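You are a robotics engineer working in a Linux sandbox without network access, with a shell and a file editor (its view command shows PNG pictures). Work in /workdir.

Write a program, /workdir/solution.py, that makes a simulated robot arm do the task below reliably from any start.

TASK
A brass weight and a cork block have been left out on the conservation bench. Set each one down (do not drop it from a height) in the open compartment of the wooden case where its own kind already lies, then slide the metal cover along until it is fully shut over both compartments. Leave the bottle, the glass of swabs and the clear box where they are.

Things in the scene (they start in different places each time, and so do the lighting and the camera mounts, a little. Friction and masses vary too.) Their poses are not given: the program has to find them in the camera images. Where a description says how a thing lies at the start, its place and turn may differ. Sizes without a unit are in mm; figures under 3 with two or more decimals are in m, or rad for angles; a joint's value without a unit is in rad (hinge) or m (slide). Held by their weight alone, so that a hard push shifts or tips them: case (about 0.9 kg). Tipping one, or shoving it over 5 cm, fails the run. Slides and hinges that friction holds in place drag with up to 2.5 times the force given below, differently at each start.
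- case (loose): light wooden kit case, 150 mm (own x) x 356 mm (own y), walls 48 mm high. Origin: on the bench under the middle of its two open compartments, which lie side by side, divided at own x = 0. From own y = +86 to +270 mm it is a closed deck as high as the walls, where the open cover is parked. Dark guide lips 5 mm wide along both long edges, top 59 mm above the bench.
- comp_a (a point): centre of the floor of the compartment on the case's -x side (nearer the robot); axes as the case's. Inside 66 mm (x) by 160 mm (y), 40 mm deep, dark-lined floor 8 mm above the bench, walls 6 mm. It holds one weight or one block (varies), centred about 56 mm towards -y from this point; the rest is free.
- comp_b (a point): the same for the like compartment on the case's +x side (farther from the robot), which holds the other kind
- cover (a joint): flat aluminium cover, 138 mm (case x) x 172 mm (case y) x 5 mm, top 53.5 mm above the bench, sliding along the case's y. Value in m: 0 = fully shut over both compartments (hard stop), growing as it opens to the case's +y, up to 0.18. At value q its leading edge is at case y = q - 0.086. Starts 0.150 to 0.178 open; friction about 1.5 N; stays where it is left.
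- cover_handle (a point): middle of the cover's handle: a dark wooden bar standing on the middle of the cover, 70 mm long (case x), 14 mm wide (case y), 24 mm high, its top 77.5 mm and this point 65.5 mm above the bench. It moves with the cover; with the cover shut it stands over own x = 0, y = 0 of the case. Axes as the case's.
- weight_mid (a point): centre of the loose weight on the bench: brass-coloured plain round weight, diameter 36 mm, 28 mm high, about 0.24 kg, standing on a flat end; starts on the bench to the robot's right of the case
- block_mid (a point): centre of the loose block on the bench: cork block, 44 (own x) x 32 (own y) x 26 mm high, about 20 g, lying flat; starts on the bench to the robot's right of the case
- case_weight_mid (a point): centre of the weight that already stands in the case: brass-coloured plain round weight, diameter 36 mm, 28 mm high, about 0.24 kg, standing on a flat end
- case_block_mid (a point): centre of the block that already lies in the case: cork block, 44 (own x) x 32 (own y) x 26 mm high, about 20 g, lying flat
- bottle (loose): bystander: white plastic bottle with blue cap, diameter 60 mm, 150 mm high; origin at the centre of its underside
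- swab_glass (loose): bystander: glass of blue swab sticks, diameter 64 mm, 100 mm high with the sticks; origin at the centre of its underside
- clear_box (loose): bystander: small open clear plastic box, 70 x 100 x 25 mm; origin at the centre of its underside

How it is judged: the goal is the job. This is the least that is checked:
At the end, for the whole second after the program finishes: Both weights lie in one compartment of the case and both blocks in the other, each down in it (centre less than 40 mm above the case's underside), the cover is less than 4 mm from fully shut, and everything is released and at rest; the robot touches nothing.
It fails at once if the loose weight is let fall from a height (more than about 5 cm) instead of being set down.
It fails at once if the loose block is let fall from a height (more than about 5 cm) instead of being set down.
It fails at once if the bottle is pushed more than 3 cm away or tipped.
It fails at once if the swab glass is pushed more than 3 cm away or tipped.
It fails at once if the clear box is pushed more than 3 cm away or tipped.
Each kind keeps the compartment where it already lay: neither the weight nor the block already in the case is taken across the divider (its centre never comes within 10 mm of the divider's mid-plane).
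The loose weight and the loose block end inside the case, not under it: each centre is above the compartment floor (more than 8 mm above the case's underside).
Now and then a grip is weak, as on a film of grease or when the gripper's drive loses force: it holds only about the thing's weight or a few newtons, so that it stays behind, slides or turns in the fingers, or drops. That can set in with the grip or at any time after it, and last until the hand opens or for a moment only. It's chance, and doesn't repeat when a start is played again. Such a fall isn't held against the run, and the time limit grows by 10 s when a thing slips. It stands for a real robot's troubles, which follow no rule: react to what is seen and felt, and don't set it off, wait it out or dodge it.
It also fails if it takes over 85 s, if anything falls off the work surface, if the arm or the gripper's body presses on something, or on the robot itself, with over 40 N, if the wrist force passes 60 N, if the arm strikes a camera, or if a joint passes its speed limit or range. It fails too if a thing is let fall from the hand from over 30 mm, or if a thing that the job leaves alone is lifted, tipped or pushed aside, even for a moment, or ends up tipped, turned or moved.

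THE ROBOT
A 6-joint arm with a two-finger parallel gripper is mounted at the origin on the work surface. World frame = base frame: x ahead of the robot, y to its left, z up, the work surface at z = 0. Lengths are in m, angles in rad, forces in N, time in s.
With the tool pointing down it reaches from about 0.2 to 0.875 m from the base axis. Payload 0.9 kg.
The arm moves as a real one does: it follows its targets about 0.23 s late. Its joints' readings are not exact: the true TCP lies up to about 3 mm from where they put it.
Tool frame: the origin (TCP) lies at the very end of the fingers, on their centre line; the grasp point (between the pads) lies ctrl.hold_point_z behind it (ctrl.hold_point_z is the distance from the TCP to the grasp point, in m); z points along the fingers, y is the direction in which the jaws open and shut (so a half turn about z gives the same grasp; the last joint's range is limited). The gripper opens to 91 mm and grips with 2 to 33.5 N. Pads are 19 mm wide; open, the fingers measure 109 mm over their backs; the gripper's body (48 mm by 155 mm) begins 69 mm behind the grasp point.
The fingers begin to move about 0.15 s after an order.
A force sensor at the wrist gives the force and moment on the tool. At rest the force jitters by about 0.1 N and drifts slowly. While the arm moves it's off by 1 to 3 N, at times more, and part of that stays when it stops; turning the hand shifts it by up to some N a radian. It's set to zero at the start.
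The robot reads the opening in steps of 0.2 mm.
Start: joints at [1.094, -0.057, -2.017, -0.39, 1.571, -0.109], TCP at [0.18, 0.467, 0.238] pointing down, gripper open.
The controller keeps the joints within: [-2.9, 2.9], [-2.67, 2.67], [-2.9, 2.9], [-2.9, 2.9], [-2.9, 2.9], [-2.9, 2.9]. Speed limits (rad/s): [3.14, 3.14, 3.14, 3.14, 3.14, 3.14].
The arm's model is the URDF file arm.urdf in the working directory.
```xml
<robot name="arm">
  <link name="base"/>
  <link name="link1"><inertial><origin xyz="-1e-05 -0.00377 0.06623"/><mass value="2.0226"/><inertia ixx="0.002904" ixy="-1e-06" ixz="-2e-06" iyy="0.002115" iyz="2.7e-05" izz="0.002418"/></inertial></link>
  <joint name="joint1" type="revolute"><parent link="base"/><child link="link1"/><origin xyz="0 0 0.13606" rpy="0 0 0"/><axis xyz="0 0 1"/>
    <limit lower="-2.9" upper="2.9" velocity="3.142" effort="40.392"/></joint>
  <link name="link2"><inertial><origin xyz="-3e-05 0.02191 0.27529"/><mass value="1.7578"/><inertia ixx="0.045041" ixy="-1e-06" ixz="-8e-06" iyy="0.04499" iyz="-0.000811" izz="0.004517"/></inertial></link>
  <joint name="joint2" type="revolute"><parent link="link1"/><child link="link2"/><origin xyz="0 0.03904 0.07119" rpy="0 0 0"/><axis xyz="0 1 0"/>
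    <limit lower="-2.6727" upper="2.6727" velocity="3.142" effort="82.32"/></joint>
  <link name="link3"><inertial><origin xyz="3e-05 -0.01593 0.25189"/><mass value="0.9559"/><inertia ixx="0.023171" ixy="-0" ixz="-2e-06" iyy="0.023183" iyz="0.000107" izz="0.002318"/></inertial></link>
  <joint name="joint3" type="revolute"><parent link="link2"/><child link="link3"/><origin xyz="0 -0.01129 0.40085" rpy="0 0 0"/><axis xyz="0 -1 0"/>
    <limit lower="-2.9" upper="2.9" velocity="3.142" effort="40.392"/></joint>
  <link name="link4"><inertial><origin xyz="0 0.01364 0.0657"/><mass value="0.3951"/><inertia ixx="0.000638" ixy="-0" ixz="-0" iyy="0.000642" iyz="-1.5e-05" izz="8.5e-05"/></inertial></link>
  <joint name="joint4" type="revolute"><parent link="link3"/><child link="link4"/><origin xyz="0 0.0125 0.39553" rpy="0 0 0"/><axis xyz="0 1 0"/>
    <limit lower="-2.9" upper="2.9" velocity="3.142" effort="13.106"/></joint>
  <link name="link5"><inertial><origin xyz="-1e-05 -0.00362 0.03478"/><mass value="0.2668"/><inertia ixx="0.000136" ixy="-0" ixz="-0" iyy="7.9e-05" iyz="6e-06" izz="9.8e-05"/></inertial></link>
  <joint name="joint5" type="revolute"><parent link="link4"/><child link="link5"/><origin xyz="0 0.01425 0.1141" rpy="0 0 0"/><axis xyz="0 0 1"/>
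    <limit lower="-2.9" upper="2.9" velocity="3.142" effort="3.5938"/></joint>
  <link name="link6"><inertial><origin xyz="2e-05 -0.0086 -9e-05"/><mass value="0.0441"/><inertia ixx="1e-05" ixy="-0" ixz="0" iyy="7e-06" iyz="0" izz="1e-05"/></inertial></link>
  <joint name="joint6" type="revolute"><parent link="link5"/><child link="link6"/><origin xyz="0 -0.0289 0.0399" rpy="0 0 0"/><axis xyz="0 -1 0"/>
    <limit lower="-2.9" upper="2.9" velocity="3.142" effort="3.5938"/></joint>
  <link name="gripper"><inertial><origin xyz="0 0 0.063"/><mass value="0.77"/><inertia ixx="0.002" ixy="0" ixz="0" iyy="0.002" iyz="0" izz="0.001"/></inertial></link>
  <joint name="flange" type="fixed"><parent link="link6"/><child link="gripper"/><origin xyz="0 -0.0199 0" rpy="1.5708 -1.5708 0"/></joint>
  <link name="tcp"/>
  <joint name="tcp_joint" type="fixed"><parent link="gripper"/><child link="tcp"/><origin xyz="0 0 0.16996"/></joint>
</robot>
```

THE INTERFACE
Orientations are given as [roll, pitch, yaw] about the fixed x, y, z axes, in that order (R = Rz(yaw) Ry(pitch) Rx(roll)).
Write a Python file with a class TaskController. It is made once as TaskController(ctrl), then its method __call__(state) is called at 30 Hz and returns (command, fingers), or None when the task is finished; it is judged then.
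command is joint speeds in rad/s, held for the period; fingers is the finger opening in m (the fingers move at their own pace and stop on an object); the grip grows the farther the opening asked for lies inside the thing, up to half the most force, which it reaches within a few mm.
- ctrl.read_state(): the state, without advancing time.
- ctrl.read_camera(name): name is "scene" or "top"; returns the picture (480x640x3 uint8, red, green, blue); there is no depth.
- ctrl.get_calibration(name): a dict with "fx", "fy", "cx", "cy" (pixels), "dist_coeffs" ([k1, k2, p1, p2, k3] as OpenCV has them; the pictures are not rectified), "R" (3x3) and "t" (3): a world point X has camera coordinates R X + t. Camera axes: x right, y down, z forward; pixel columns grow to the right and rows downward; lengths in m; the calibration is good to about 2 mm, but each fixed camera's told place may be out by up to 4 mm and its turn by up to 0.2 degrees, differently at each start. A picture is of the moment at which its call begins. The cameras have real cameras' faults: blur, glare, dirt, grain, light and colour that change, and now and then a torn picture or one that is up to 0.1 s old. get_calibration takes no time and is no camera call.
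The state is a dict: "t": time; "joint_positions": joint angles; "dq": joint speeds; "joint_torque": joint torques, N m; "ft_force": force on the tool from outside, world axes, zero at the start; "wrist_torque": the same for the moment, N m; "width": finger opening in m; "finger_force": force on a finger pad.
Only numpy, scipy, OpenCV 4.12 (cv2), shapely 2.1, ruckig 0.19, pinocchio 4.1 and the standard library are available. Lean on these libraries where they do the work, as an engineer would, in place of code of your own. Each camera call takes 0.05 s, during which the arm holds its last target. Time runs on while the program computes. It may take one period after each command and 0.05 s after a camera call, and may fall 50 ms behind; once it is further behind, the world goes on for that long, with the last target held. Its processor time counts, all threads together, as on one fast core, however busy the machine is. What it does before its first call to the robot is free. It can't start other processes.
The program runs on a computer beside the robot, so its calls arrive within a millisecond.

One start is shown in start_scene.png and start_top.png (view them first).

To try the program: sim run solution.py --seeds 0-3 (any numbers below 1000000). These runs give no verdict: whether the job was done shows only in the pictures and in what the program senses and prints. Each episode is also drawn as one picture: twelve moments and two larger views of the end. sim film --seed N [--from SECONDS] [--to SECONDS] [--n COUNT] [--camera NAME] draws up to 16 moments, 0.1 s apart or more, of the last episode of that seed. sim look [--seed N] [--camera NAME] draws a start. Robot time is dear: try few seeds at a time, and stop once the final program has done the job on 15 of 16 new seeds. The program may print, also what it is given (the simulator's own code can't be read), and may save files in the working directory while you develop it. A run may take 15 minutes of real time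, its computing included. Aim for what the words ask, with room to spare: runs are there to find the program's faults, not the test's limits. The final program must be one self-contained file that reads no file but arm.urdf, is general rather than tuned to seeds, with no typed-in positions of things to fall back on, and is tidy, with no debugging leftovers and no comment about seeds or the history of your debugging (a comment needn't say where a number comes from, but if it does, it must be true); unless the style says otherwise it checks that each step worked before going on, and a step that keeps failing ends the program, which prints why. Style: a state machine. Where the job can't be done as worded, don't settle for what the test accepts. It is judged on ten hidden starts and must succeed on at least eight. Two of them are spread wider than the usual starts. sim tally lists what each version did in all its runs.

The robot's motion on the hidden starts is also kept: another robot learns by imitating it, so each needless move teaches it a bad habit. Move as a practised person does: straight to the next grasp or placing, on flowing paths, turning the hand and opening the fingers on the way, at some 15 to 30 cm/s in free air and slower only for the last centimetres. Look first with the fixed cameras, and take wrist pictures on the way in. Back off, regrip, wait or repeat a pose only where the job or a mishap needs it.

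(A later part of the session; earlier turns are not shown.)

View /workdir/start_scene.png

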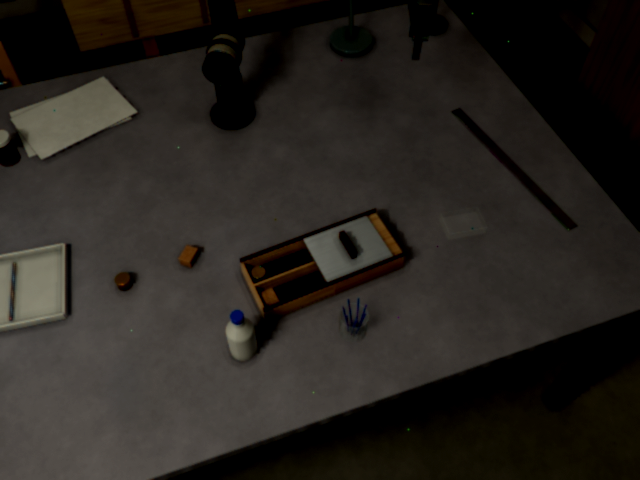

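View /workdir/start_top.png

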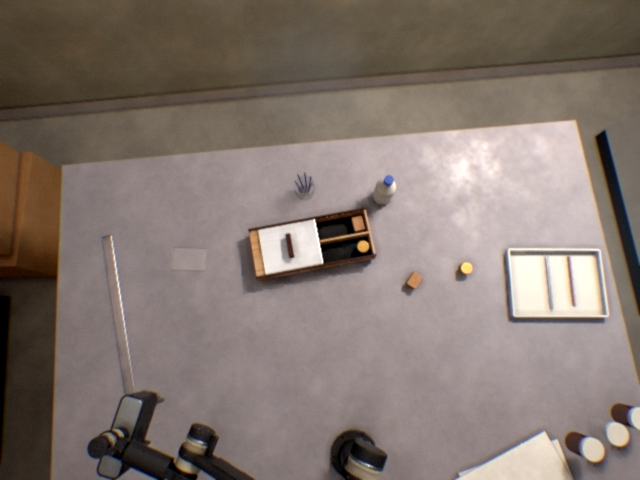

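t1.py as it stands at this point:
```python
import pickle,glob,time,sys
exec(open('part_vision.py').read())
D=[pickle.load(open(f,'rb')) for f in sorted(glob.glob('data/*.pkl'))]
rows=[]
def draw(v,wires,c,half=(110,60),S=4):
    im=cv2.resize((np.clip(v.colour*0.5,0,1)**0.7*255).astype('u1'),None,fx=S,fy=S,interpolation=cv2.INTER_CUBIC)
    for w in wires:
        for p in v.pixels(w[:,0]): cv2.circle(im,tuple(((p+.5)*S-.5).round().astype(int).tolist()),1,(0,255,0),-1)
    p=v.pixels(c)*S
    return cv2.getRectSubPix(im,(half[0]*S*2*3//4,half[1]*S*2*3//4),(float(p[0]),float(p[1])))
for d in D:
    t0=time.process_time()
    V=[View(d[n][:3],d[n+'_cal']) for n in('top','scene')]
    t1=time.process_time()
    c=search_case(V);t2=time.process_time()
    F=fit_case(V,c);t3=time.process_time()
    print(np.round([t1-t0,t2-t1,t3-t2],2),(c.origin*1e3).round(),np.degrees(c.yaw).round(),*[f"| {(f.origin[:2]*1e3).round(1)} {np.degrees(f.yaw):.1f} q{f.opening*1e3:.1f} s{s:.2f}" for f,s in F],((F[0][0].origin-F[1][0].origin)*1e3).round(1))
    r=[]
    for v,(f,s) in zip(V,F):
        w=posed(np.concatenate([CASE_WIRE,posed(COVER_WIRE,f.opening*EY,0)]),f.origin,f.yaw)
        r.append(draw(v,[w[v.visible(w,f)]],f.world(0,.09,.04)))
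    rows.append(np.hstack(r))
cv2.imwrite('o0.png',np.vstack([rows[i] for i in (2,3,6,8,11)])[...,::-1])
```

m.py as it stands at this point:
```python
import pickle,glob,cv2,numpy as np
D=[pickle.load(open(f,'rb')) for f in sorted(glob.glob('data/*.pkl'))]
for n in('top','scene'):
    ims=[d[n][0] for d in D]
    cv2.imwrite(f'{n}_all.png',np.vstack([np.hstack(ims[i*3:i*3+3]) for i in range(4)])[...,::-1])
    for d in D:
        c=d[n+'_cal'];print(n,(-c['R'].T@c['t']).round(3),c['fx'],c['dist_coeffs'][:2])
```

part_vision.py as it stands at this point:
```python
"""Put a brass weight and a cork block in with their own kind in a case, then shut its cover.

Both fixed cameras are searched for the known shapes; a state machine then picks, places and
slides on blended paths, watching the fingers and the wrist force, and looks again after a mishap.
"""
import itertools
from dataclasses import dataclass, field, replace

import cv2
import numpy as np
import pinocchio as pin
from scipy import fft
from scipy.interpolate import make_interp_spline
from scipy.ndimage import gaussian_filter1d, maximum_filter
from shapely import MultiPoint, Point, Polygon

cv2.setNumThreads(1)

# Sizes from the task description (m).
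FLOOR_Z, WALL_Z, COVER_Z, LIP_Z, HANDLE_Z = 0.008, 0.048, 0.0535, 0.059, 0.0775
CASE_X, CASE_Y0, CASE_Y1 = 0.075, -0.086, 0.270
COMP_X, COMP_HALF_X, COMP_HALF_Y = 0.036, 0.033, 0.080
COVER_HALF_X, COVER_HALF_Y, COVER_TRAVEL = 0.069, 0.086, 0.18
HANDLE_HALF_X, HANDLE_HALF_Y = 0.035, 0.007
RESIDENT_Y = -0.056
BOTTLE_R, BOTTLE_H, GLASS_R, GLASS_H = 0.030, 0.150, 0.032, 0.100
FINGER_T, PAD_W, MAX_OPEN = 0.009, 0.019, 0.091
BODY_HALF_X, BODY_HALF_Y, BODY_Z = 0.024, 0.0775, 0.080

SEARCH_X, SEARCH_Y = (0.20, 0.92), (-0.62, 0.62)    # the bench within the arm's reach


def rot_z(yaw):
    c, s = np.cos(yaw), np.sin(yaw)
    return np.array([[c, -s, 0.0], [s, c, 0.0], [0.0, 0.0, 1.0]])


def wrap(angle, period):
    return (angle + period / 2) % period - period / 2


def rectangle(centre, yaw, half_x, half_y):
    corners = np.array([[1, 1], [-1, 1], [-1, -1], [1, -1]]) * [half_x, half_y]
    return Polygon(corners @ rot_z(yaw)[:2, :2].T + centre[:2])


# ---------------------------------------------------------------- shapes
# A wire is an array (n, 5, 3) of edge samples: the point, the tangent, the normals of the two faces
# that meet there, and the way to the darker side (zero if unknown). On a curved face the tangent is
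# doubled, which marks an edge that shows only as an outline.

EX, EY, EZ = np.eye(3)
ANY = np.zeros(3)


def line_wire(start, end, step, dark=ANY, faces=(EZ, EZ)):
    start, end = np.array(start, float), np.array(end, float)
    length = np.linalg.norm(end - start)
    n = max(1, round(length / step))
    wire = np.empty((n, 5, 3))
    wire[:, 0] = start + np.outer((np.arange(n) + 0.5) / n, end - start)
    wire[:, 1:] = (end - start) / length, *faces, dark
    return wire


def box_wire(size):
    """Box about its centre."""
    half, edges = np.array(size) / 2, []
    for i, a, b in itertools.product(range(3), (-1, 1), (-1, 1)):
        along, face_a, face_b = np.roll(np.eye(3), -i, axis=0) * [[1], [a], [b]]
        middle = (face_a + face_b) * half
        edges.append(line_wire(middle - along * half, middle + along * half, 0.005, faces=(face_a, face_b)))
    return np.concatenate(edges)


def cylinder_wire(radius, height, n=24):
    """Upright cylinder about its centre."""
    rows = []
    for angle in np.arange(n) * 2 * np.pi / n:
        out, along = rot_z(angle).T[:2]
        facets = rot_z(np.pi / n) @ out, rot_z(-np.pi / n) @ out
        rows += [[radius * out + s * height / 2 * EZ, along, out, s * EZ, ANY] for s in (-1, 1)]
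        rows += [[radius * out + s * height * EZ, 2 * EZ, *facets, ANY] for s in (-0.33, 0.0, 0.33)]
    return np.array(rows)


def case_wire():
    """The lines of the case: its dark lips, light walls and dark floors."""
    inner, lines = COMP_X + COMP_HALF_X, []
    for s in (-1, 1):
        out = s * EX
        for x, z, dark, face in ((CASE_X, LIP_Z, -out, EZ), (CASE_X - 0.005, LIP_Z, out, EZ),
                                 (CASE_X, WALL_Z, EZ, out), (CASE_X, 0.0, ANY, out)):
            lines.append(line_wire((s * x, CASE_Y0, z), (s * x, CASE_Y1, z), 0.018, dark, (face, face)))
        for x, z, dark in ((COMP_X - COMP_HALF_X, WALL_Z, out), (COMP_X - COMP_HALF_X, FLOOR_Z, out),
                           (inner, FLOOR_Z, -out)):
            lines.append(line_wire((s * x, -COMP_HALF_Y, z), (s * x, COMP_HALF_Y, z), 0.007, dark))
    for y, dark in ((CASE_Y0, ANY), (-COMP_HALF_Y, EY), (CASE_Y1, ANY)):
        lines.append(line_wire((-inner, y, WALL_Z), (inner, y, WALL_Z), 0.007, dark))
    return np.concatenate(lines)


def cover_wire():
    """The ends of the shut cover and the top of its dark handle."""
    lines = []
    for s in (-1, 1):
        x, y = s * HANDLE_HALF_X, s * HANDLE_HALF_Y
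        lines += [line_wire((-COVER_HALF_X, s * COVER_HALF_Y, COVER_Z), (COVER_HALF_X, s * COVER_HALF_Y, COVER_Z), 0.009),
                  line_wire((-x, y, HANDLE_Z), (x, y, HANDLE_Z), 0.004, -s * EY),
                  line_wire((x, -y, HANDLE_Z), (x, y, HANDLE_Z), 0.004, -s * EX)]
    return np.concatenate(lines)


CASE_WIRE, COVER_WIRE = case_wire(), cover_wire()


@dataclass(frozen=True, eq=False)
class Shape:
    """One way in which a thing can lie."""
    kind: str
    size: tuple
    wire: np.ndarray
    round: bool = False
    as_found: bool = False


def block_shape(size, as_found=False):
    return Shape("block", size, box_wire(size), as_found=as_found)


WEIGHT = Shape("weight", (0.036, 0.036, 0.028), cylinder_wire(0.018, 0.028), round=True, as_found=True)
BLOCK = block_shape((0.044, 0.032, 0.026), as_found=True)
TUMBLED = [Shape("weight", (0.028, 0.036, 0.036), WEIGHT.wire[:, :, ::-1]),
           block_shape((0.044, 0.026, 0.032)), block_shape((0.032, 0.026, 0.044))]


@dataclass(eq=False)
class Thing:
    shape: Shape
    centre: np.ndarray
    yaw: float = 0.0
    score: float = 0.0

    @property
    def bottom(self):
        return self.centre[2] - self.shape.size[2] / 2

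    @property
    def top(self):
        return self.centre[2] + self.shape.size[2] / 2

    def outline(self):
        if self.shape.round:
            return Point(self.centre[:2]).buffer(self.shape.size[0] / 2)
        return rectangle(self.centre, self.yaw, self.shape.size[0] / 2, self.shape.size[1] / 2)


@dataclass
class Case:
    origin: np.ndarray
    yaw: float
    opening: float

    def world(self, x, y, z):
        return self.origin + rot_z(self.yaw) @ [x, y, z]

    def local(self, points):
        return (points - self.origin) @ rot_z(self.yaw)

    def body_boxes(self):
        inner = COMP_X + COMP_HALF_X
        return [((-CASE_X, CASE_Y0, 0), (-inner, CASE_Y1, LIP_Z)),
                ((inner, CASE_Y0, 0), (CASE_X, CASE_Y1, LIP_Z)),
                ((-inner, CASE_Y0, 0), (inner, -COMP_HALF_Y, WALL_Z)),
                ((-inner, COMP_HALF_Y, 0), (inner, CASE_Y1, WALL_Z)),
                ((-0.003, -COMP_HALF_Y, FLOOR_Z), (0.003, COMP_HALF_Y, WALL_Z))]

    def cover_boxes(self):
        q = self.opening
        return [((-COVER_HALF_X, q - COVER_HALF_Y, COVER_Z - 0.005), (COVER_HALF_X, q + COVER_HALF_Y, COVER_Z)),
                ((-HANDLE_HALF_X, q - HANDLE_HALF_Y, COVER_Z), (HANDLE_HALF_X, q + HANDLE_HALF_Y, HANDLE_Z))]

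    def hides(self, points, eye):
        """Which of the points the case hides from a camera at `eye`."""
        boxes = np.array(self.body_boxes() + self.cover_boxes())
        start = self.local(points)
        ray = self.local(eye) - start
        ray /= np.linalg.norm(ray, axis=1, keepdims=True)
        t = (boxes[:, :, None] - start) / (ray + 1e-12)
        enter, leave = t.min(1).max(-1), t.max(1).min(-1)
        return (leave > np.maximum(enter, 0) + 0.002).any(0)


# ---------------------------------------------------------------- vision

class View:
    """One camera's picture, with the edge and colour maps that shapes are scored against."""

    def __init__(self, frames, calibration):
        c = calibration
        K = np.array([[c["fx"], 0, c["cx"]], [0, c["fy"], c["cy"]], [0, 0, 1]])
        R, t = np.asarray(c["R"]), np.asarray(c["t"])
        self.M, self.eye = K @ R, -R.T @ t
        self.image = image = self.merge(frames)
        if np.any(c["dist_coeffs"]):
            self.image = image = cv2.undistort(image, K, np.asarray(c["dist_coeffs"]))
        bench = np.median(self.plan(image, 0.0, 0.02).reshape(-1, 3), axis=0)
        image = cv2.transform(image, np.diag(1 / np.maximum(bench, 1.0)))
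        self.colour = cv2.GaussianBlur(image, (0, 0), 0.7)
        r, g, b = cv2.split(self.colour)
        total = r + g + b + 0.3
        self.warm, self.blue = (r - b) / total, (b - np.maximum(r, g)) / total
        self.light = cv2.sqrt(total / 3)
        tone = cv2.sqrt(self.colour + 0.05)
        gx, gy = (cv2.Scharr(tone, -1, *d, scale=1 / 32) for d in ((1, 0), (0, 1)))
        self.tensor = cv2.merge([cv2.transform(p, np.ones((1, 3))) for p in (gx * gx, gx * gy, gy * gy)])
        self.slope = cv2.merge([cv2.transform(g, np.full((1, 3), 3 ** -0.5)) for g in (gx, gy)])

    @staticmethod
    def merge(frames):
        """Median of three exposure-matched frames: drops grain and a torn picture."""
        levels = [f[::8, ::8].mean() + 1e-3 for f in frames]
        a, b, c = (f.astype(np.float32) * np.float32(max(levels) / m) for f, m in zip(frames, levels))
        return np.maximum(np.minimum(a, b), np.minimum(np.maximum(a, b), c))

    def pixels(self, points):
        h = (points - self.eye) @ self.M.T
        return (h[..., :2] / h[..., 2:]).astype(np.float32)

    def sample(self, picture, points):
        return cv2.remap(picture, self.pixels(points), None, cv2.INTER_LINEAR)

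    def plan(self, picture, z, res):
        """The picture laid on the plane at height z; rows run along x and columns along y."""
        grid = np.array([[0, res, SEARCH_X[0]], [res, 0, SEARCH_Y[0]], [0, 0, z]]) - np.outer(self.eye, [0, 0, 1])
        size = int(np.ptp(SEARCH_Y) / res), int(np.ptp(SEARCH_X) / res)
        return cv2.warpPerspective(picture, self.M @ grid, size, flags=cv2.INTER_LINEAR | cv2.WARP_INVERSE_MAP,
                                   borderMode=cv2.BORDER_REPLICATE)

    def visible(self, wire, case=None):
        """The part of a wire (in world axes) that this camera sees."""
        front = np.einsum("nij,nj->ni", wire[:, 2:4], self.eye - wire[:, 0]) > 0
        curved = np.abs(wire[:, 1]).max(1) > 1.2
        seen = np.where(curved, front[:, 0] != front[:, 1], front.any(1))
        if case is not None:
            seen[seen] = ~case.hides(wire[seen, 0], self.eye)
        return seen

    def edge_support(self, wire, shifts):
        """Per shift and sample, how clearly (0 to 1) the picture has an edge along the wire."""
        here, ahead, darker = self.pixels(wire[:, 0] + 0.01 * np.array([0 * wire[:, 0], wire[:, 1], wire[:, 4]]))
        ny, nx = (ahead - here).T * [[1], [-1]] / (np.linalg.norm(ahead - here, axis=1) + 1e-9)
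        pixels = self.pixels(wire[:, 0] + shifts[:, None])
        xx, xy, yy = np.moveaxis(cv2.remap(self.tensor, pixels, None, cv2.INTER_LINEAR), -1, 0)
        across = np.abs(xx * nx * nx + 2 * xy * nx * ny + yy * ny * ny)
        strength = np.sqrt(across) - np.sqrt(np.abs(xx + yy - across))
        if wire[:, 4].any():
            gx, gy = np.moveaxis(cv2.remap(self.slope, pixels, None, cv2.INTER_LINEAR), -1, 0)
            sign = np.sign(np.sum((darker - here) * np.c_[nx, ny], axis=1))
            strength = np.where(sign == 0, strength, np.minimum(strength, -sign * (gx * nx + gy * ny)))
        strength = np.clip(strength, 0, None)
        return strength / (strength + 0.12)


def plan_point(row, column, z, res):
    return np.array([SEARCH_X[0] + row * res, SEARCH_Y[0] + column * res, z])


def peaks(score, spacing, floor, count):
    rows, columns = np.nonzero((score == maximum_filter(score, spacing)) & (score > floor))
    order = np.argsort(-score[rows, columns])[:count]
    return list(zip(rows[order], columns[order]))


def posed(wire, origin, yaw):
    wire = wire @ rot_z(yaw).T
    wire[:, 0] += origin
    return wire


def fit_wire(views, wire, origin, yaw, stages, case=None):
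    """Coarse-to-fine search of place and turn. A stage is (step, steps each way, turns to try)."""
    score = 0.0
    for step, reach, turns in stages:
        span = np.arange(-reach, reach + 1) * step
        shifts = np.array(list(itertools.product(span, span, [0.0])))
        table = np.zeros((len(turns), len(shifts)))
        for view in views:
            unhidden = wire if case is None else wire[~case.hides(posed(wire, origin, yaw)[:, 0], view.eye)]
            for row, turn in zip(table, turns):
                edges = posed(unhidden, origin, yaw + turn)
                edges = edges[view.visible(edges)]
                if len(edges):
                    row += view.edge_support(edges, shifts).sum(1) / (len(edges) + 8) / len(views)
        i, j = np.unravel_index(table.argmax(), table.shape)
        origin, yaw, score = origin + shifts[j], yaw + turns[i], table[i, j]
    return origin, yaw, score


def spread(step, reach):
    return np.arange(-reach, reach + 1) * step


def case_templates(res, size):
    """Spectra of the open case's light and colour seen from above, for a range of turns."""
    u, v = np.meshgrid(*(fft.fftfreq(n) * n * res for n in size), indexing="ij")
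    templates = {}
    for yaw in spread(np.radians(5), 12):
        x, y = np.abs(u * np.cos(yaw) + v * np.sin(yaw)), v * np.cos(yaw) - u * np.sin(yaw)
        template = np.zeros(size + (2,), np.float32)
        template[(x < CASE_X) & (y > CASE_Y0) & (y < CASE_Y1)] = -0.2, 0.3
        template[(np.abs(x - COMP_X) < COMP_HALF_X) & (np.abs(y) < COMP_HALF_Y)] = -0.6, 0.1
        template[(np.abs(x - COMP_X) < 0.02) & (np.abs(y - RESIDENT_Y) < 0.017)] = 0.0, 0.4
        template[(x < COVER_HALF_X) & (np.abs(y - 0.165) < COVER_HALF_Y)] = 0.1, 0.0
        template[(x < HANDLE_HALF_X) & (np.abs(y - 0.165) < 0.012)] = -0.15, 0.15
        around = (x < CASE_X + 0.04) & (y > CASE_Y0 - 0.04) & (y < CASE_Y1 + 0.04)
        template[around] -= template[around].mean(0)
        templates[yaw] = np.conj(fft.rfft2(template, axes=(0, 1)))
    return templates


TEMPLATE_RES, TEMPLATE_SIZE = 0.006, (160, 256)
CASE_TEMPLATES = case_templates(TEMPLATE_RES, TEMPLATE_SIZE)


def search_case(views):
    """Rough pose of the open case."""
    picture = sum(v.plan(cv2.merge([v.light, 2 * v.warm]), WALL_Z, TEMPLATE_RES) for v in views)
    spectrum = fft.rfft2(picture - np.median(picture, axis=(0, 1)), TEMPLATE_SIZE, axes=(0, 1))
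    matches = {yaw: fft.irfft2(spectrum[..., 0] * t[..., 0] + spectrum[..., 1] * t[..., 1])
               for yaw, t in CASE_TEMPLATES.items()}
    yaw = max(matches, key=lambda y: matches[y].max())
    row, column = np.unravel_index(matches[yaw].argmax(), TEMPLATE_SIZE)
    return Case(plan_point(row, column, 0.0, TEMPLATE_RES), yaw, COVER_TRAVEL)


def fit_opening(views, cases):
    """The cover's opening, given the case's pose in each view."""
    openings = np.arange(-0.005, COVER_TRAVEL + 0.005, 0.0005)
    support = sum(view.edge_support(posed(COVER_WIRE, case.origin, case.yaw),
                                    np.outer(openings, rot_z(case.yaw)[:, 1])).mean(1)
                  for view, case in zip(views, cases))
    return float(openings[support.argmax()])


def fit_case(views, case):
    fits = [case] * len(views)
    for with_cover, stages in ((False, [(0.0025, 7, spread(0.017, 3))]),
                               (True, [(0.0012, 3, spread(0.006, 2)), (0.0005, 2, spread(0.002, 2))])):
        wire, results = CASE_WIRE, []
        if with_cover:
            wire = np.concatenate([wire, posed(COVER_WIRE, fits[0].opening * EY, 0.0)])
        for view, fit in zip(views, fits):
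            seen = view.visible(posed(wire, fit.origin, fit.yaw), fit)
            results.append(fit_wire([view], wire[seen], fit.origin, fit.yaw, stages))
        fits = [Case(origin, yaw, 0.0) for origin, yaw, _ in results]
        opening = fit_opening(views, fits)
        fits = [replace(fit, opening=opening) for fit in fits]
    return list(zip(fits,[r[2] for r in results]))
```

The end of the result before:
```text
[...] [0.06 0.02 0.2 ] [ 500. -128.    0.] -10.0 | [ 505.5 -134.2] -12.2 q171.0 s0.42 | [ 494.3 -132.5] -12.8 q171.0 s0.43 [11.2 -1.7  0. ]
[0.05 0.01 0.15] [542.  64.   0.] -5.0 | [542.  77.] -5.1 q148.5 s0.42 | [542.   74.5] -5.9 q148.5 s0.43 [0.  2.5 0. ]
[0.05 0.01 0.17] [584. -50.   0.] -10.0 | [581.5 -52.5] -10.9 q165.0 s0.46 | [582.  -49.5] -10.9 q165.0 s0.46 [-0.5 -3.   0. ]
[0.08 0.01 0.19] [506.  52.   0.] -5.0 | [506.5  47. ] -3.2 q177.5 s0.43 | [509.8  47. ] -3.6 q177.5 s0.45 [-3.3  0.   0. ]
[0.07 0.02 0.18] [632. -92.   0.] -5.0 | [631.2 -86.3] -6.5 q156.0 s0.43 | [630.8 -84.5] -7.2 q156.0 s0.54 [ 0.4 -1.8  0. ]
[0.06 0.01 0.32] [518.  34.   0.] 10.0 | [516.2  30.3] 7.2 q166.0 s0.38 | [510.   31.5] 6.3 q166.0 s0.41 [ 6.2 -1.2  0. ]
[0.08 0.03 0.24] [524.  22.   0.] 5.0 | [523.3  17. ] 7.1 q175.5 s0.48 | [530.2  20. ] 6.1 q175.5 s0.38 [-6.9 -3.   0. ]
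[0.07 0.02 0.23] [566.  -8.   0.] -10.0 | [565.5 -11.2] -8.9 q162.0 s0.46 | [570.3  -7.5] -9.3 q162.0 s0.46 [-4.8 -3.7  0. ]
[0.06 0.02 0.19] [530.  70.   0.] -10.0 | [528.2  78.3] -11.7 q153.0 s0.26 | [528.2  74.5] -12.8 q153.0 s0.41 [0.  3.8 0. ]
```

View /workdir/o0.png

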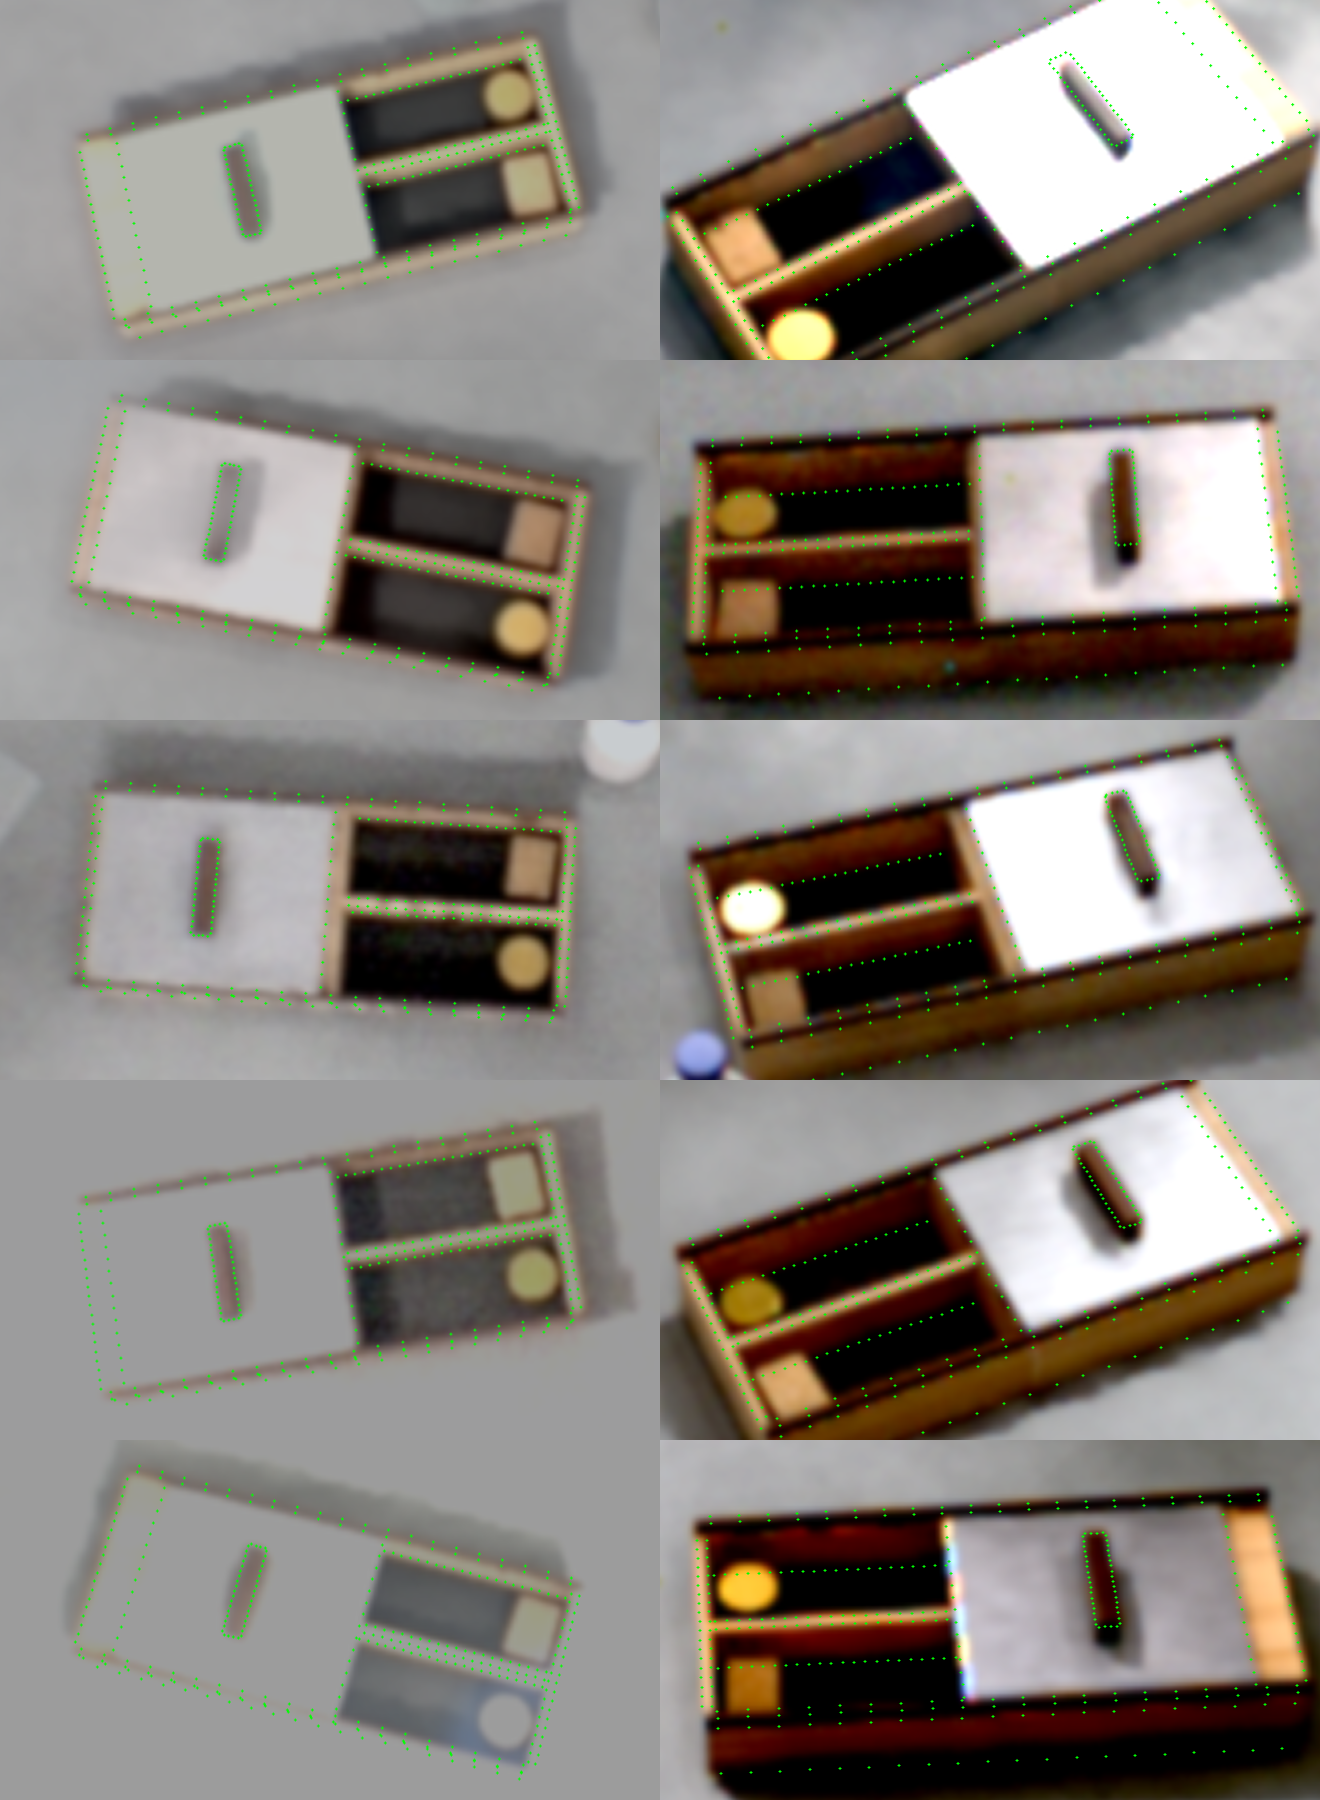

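```bash
cd /workdir; cat >> part_vision.py <<'E'


def top_points(thing):
    grid = np.array(list(itertools.product((-0.25, 0, 0.25), (-0.25, 0, 0.25), [0.5]))) * thing.shape.size
    return (thing.centre + grid @ rot_z(thing.yaw).T)[None]


def fit_thing(views, shape, centre, case=None, reach=4):
    """The best pose of a shape near `centre`, at that height."""
    if shape.round:
        stages = [(0.003, reach, [0.0]), (0.0008, 3, [0.0])]
    else:
        stages = [(0.003, reach, np.arange(12) * np.pi / 12), (0.001, 2, spread(0.06, 2)),
                  (0.0005, 1, spread(0.02, 2))]
    return Thing(shape, *fit_wire(views, shape.wire, centre, 0.0, stages, case))


def yellowness(views, thing):
    """Near 0.8 for brass and near 0.45 for cork, pooled over the cameras."""
    r, g, b = sum(view.sample(view.colour, top_points(thing))[0].mean(0) for view in views)
    return float(np.clip((g - b) / max(r - b, 0.05), 0.2, 1.0))


def warm_spots(views, z, count):
    """Places where the cameras show a small brown or yellow patch at height z."""
    res = 0.004
    spots = []
    for view in views:
        warm = view.plan(view.warm, z, res)
        spots.append(cv2.blur(warm, (7, 7)) - cv2.blur(warm, (19, 19)))
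    score = sum(spots) + np.minimum(*spots)
    return [plan_point(row, column, z, res) for row, column in peaks(score, 9, 0.03, count)],score
E
cat > t2.py <<'E'
import pickle,glob,time,sys
src=open('part_vision.py').read()
D=[pickle.load(open(f,'rb')) for f in sorted(glob.glob('data/*.pkl'))]
var={'sqrt':src,
'plain':src.replace('tone = cv2.sqrt(self.colour + 0.05)','tone = self.colour*0.5'),
'lin':src.replace('tone = cv2.sqrt(self.colour + 0.05)','tone = self.colour**2; lev=cv2.GaussianBlur(tone.mean(2),(0,0),3)[...,None]').replace('gx, gy = (cv2.Scharr(tone, -1, *d, scale=1 / 32)','gx, gy = (0.25*cv2.Scharr(tone, -1, *d, scale=1 / 32)/(lev+0.02)**0.75'),
}
for k in list(var): var[k+'_sharp']=var[k].replace('(0, 0), 0.7','(0, 0), 0.3')
for name,s in var.items():
  exec(s);out=[]
  for d in D:
    V=[View(d[n][:3],d[n+'_cal']) for n in('top','scene')]
    c=search_case(V);F=[f for f,s in fit_case(V,c)]
    best=max(([fit_thing([v],WEIGHT,f.world(s*COMP_X,RESIDENT_Y,.022),f) for v,f in zip(V,F)] for s in(-1,1)),key=lambda r:r[0].score+r[1].score)
    l=[f.local(t.centre) for f,t in zip(F,best)]
    out.append([np.degrees(F[0].yaw-F[1].yaw),*((l[0]-l[1])[:2]*1e3),abs(l[0][0])*1e3,abs(l[1][0])*1e3,l[0][1]*1e3,*(best[0].centre-best[1].centre)[:2]*1e3])
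  out=np.array(out);print(name,out.mean(0).round(2),out.std(0).round(2))
  if name=='lin':print(out.round(1))
E
export OMP_NUM_THREADS=1 OPENBLAS_NUM_THREADS=1; python3 t2.py
```

```text
sqrt [  0.72   1.3    0.12  36.09  35.63 -56.     1.8   -0.36] [0.37 1.55 2.11 1.57 1.34 1.33 4.78 3.61]
plain [  0.52   1.16  -0.06  35.89  35.39 -56.19   1.45  -0.24] [0.39 2.26 2.05 1.76 2.21 1.3  4.49 3.81]
lin [  0.48   1.01  -0.07  35.83  35.12 -56.13   1.53  -0.44] [0.31 2.27 1.89 1.75 2.08 1.57 4.84 3.77]
[[  0.8  -0.3  -3.1  35.8  36.1 -59.9   5.6  -5.7]
 [  0.9  -4.2   5.1  35.1  30.9 -54.6  -5.4   3.3]
 [  0.6   2.   -2.   37.4  35.4 -57.1  -3.2   6.2]
 [  0.5   1.7  -0.4  34.   35.7 -57.8  12.7  -2.5]
 [  0.9   0.8   0.1  37.6  36.8 -55.9   2.2   2.3]
 [  0.2   3.7   0.7  38.2  34.4 -55.6   4.   -2.3]
 [  0.5   2.2   0.9  33.9  36.1 -53.7  -1.2   0.5]
 [  0.6   1.5  -0.6  34.6  36.1 -55.8   3.   -4.2]
 [  0.7  -2.4   0.2  33.6  31.3 -54.9   5.   -3.3]
 [ -0.1   2.2  -0.3  33.9  36.1 -57.1  -4.3   2. ]
 [  0.3   4.   -1.   38.2  34.2 -55.7  -0.8  -5.1]
 [  0.    0.9  -0.4  37.5  38.4 -55.5   0.8   3.8]]
sqrt_sharp [  0.84   0.65  -0.67  35.63  35.42 -56.5    1.62  -0.8 ] [0.36 1.26 1.57 1.45 1.39 1.33 4.6  3.2 ]
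plain_sharp [  0.59   0.83  -0.79  35.84  35.37 -56.64   1.45  -0.92] [0.36 1.49 1.59 1.38 1.71 1.55 4.47 3.59]
lin_sharp [  0.47   0.53  -0.53  36.03  35.18 -56.61   1.35  -0.85] [0.32 1.7  1.86 1.61 1.76 1.53 4.6  3.55]
```

```bash
cd /workdir; mkdir -p log; cat > mt.py <<'E'
import numpy as np, pickle, pinocchio as pin
class TaskController:
    def __init__(s, ctrl):
        s.c=ctrl; s.m=pin.buildModelFromUrdf('arm.urdf'); s.d=s.m.createData(); s.f=s.m.getFrameId('tcp')
        s.q0=ctrl.read_state()['joint_positions'].copy(); s.k=0; s.L=[]; s.im=[]
        pin.framesForwardKinematics(s.m,s.d,s.q0); print(s.d.oMf[s.f])
        R=np.array([[0,1,0],[1,0,0],[0,0,-1.]]); R0=s.d.oMf[s.f].rotation
        if np.trace(R.T@R0)<1: R=R@np.diag([-1,-1,1])
        T=pin.SE3(R,np.array([0.36,-0.05,0.10])); q=s.q0.copy()
        for i in range(200):
            J=pin.computeFrameJacobian(s.m,s.d,q,s.f,pin.LOCAL); pin.framesForwardKinematics(s.m,s.d,q)
            q=q+0.1*np.linalg.solve(J,pin.log(s.d.oMf[s.f].actInv(T)).vector)
        s.q1=q; print(q,R); s.qt=s.q0.copy()
    def __call__(s,st):
        s.k+=1; u=min(s.k/75,1); u=u**3*(10-15*u+6*u*u)
        q=s.q0+(s.q1-s.q0)*u; v=(q-s.qt)*30; s.qt=q
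        s.L.append((st,q))
        if s.k in(100,150): s.im+= [s.c.read_camera('scene'),s.c.read_camera('top')]
        if s.k>150:
            pickle.dump((s.L,s.im),open('log/mt.pkl','wb')); return None
        return v,(0.091 if s.k<105 else 0.0)
E
sim run mt.py --seeds 1; python3 - <<'E'
import pickle,numpy as np,cv2
L,im=pickle.load(open('/workdir/log/mt.pkl','rb'))
np.set_printoptions(precision=4,suppress=True,linewidth=200)
for s,q in L[::4]: print(round(s['t'],3),s['joint_positions']-q,s['ft_force'].round(1),round(s['width'],4),s['finger_force'])
Q=np.array([q for s,q in L]);M=np.array([s['joint_positions'] for s,q in L])
for lag in (6,7,7.5,8,8.5,9): print(lag,np.abs(np.interp(np.arange(len(Q))-lag,np.arange(len(Q)),Q[:,0])-M[:,0]).max())
cv2.imwrite('/workdir/o0.png',np.vstack([np.hstack([cv2.resize(im[i][:300,150:450],None,fx=3,fy=3),cv2.resize(im[i+1][180:,200:500],None,fx=3,fy=3)]) for i in(0,2)])[...,::-1])
E
ls pics
```

View /workdir/o0.png

```text
seed 1: ran (6.5 s)
  peaks (forces smoothed over 0.04 s; joint_speed as a share of its limit): {'wrist_N': 0.68, 'joint_speed': 0.42}
  printed:
      R =
       0.359431    0.933165 -0.00351124
        0.93316   -0.359443 -0.00370843
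    -0.00472267 -0.00194362   -0.999987
      p = 0.179207 0.466261 0.236965
    
    [-0.28852338 -0.17798645 -2.54614503 -0.79736577  1.57079737 -1.85932338] [[ 0.  1.  0.]
     [ 1.  0.  0.]
     [ 0.  0. -1.]]
seed 1 drawn, picture: /workdir/pics/film_13_1.png
1 run
0.0 [0. 0. 0. 0. 0. 0.] [0. 0. 0.] 0.0911 0.0
0.133 [0.0037 0.0003 0.0014 0.0011 0.     0.0047] [-0.   0.  -0.1] 0.0911 0.0
0.267 [0.0197 0.0018 0.0076 0.0052 0.0003 0.0236] [-0.   0.3 -0.1] 0.0911 0.0
0.4 [0.0473 0.0039 0.0201 0.012  0.0005 0.0575] [0.1 0.4 0.6] 0.0911 0.0
0.533 [ 0.0828  0.0062  0.0333  0.0222 -0.0002  0.1032] [-1.2  1.2  0.6] 0.0911 0.0
0.667 [ 0.1229  0.0093  0.0481  0.0341 -0.0003  0.1554] [-0.6  0.8 -0.8] 0.0911 0.0
0.8 [ 0.1633  0.0129  0.0636  0.0461 -0.0002  0.207 ] [-0.4  0.1  0.2] 0.0911 0.0
0.933 [ 0.1998  0.0161  0.0777  0.057  -0.0002  0.2533] [-0.9  0.9 -0.5] 0.0911 0.0
1.067 [ 0.2292  0.0187  0.089   0.0658 -0.0003  0.2908] [-0.8  0.7  0.1] 0.0911 0.0
1.2 [ 0.2492  0.0205  0.0968  0.0718 -0.0004  0.3164] [ 0.6  1.  -0.5] 0.0911 0.0
1.333 [ 0.2582  0.0214  0.1004  0.0746 -0.0005  0.3282] [1.9 0.9 0.9] 0.0911 0.0
1.467 [ 0.2536  0.0211  0.0995  0.074  -0.0005  0.3231] [ 1.8  2.1 -1.2] 0.0911 0.0
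1.6 [ 0.2394  0.0199  0.0943  0.07   -0.0067  0.3066] [ 0.4  2.6 -1.4] 0.0911 0.0
1.733 [ 0.2152  0.0177  0.085   0.0629 -0.0066  0.2761] [ 1.   1.6 -0.6] 0.0911 0.0
1.867 [ 0.1824  0.0147  0.0724  0.0533 -0.0066  0.2345] [1.  1.3 2.7] 0.0911 0.0
2.0 [ 0.1437  0.0112  0.0575  0.0418 -0.0066  0.1855] [ 1.3  1.2 -0.5] 0.0911 0.0
2.133 [ 0.1023  0.0075  0.0416  0.0296 -0.0067  0.1332] [ 0.   2.4 -0.4] 0.0911 0.0
2.267 [ 0.0627  0.004   0.0263  0.0178 -0.0067  0.0829] [1.9 1.2 0.4] 0.0911 0.0
2.4 [ 0.0298  0.001   0.0137  0.008  -0.0067  0.0412] [1.5 1.1 0.6] 0.0911 0.0
2.533 [ 0.0101 -0.0009  0.0055  0.0015 -0.0048  0.0155] [ 0.9  1.9 -0.1] 0.0911 0.0
2.667 [ 0.0028 -0.0018  0.002  -0.0012 -0.0032  0.0048] [1.3 1.6 0.1] 0.0911 0.0
2.8 [ 0.0009 -0.0021  0.0007 -0.0022 -0.0024  0.0013] [ 1.2  1.9 -0.2] 0.0911 0.0
2.933 [ 0.0004 -0.0022  0.0003 -0.0025 -0.0012  0.0003] [ 0.9  1.8 -0. ] 0.0911 0.0
3.067 [ 0.0002 -0.0022  0.0002 -0.0026  0.0011  0.0001] [1.  1.7 0.1] 0.0911 0.0
3.2 [ 0.0001 -0.0022  0.0001 -0.0026  0.0022  0.    ] [ 1.4  2.  -0. ] 0.0911 0.0
3.433 [-0.     -0.0022  0.0001 -0.0026 -0.0001 -0.    ] [1.  1.9 0.1] 0.0911 0.0
3.567 [-0.0001 -0.0022  0.     -0.0027 -0.0007 -0.    ] [ 1.2  1.9 -0.3] 0.0911 0.0
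3.7 [-0.0001 -0.0022  0.     -0.0026 -0.001  -0.    ] [ 1.4  1.9 -0.2] 0.0911 0.0
3.833 [-0.0001 -0.0022  0.0001 -0.0026 -0.0012 -0.    ] [ 1.3  2.1 -0.3] 0.0795 0.0
3.967 [-0.0001 -0.0022  0.     -0.0026 -0.0013 -0.    ] [ 1.5  2.  -0.1] 0.0601 0.0
4.1 [-0.0001 -0.0022  0.     -0.0026 -0.0013 -0.    ] [ 1.1  2.1 -0.4] 0.0404 0.0
4.233 [-0.0001 -0.0022  0.0001 -0.0026 -0.0013  0.    ] [ 1.3  1.9 -0.1] 0.0206 0.0
4.367 [-0.0001 -0.0022  0.     -0.0026 -0.0014 -0.    ] [ 1.2  2.  -0.1] 0.0029 0.0
4.5 [-0.0001 -0.0022  0.     -0.0026 -0.0014 -0.    ] [1.3 2.2 0.1] 0.0004 0.0
4.633 [-0.0001 -0.0022  0.0001 -0.0026 -0.0014 -0.    ] [ 1.3  2.3 -0.3] 0.0004 0.0
4.767 [-0.0001 -0.0022  0.     -0.0027 -0.0014 -0.    ] [ 1.2  2.5 -0.4] 0.0004 0.0
4.9 [-0.0001 -0.0022  0.0001 -0.0027 -0.0014 -0.    ] [ 1.1  2.1 -0. ] 0.0004 0.0
5.033 [-0.0001 -0.0022  0.     -0.0027 -0.0014 -0.    ] [ 1.2  2.1 -0.2] 0.0004 0.0
6 0.05351760999521976
7 0.021378373481583862
7.5 0.008832954672614829
8 0.01784646996672057
8.5 0.033313946355018
9 0.05056770037832509
film_13_1.png
```

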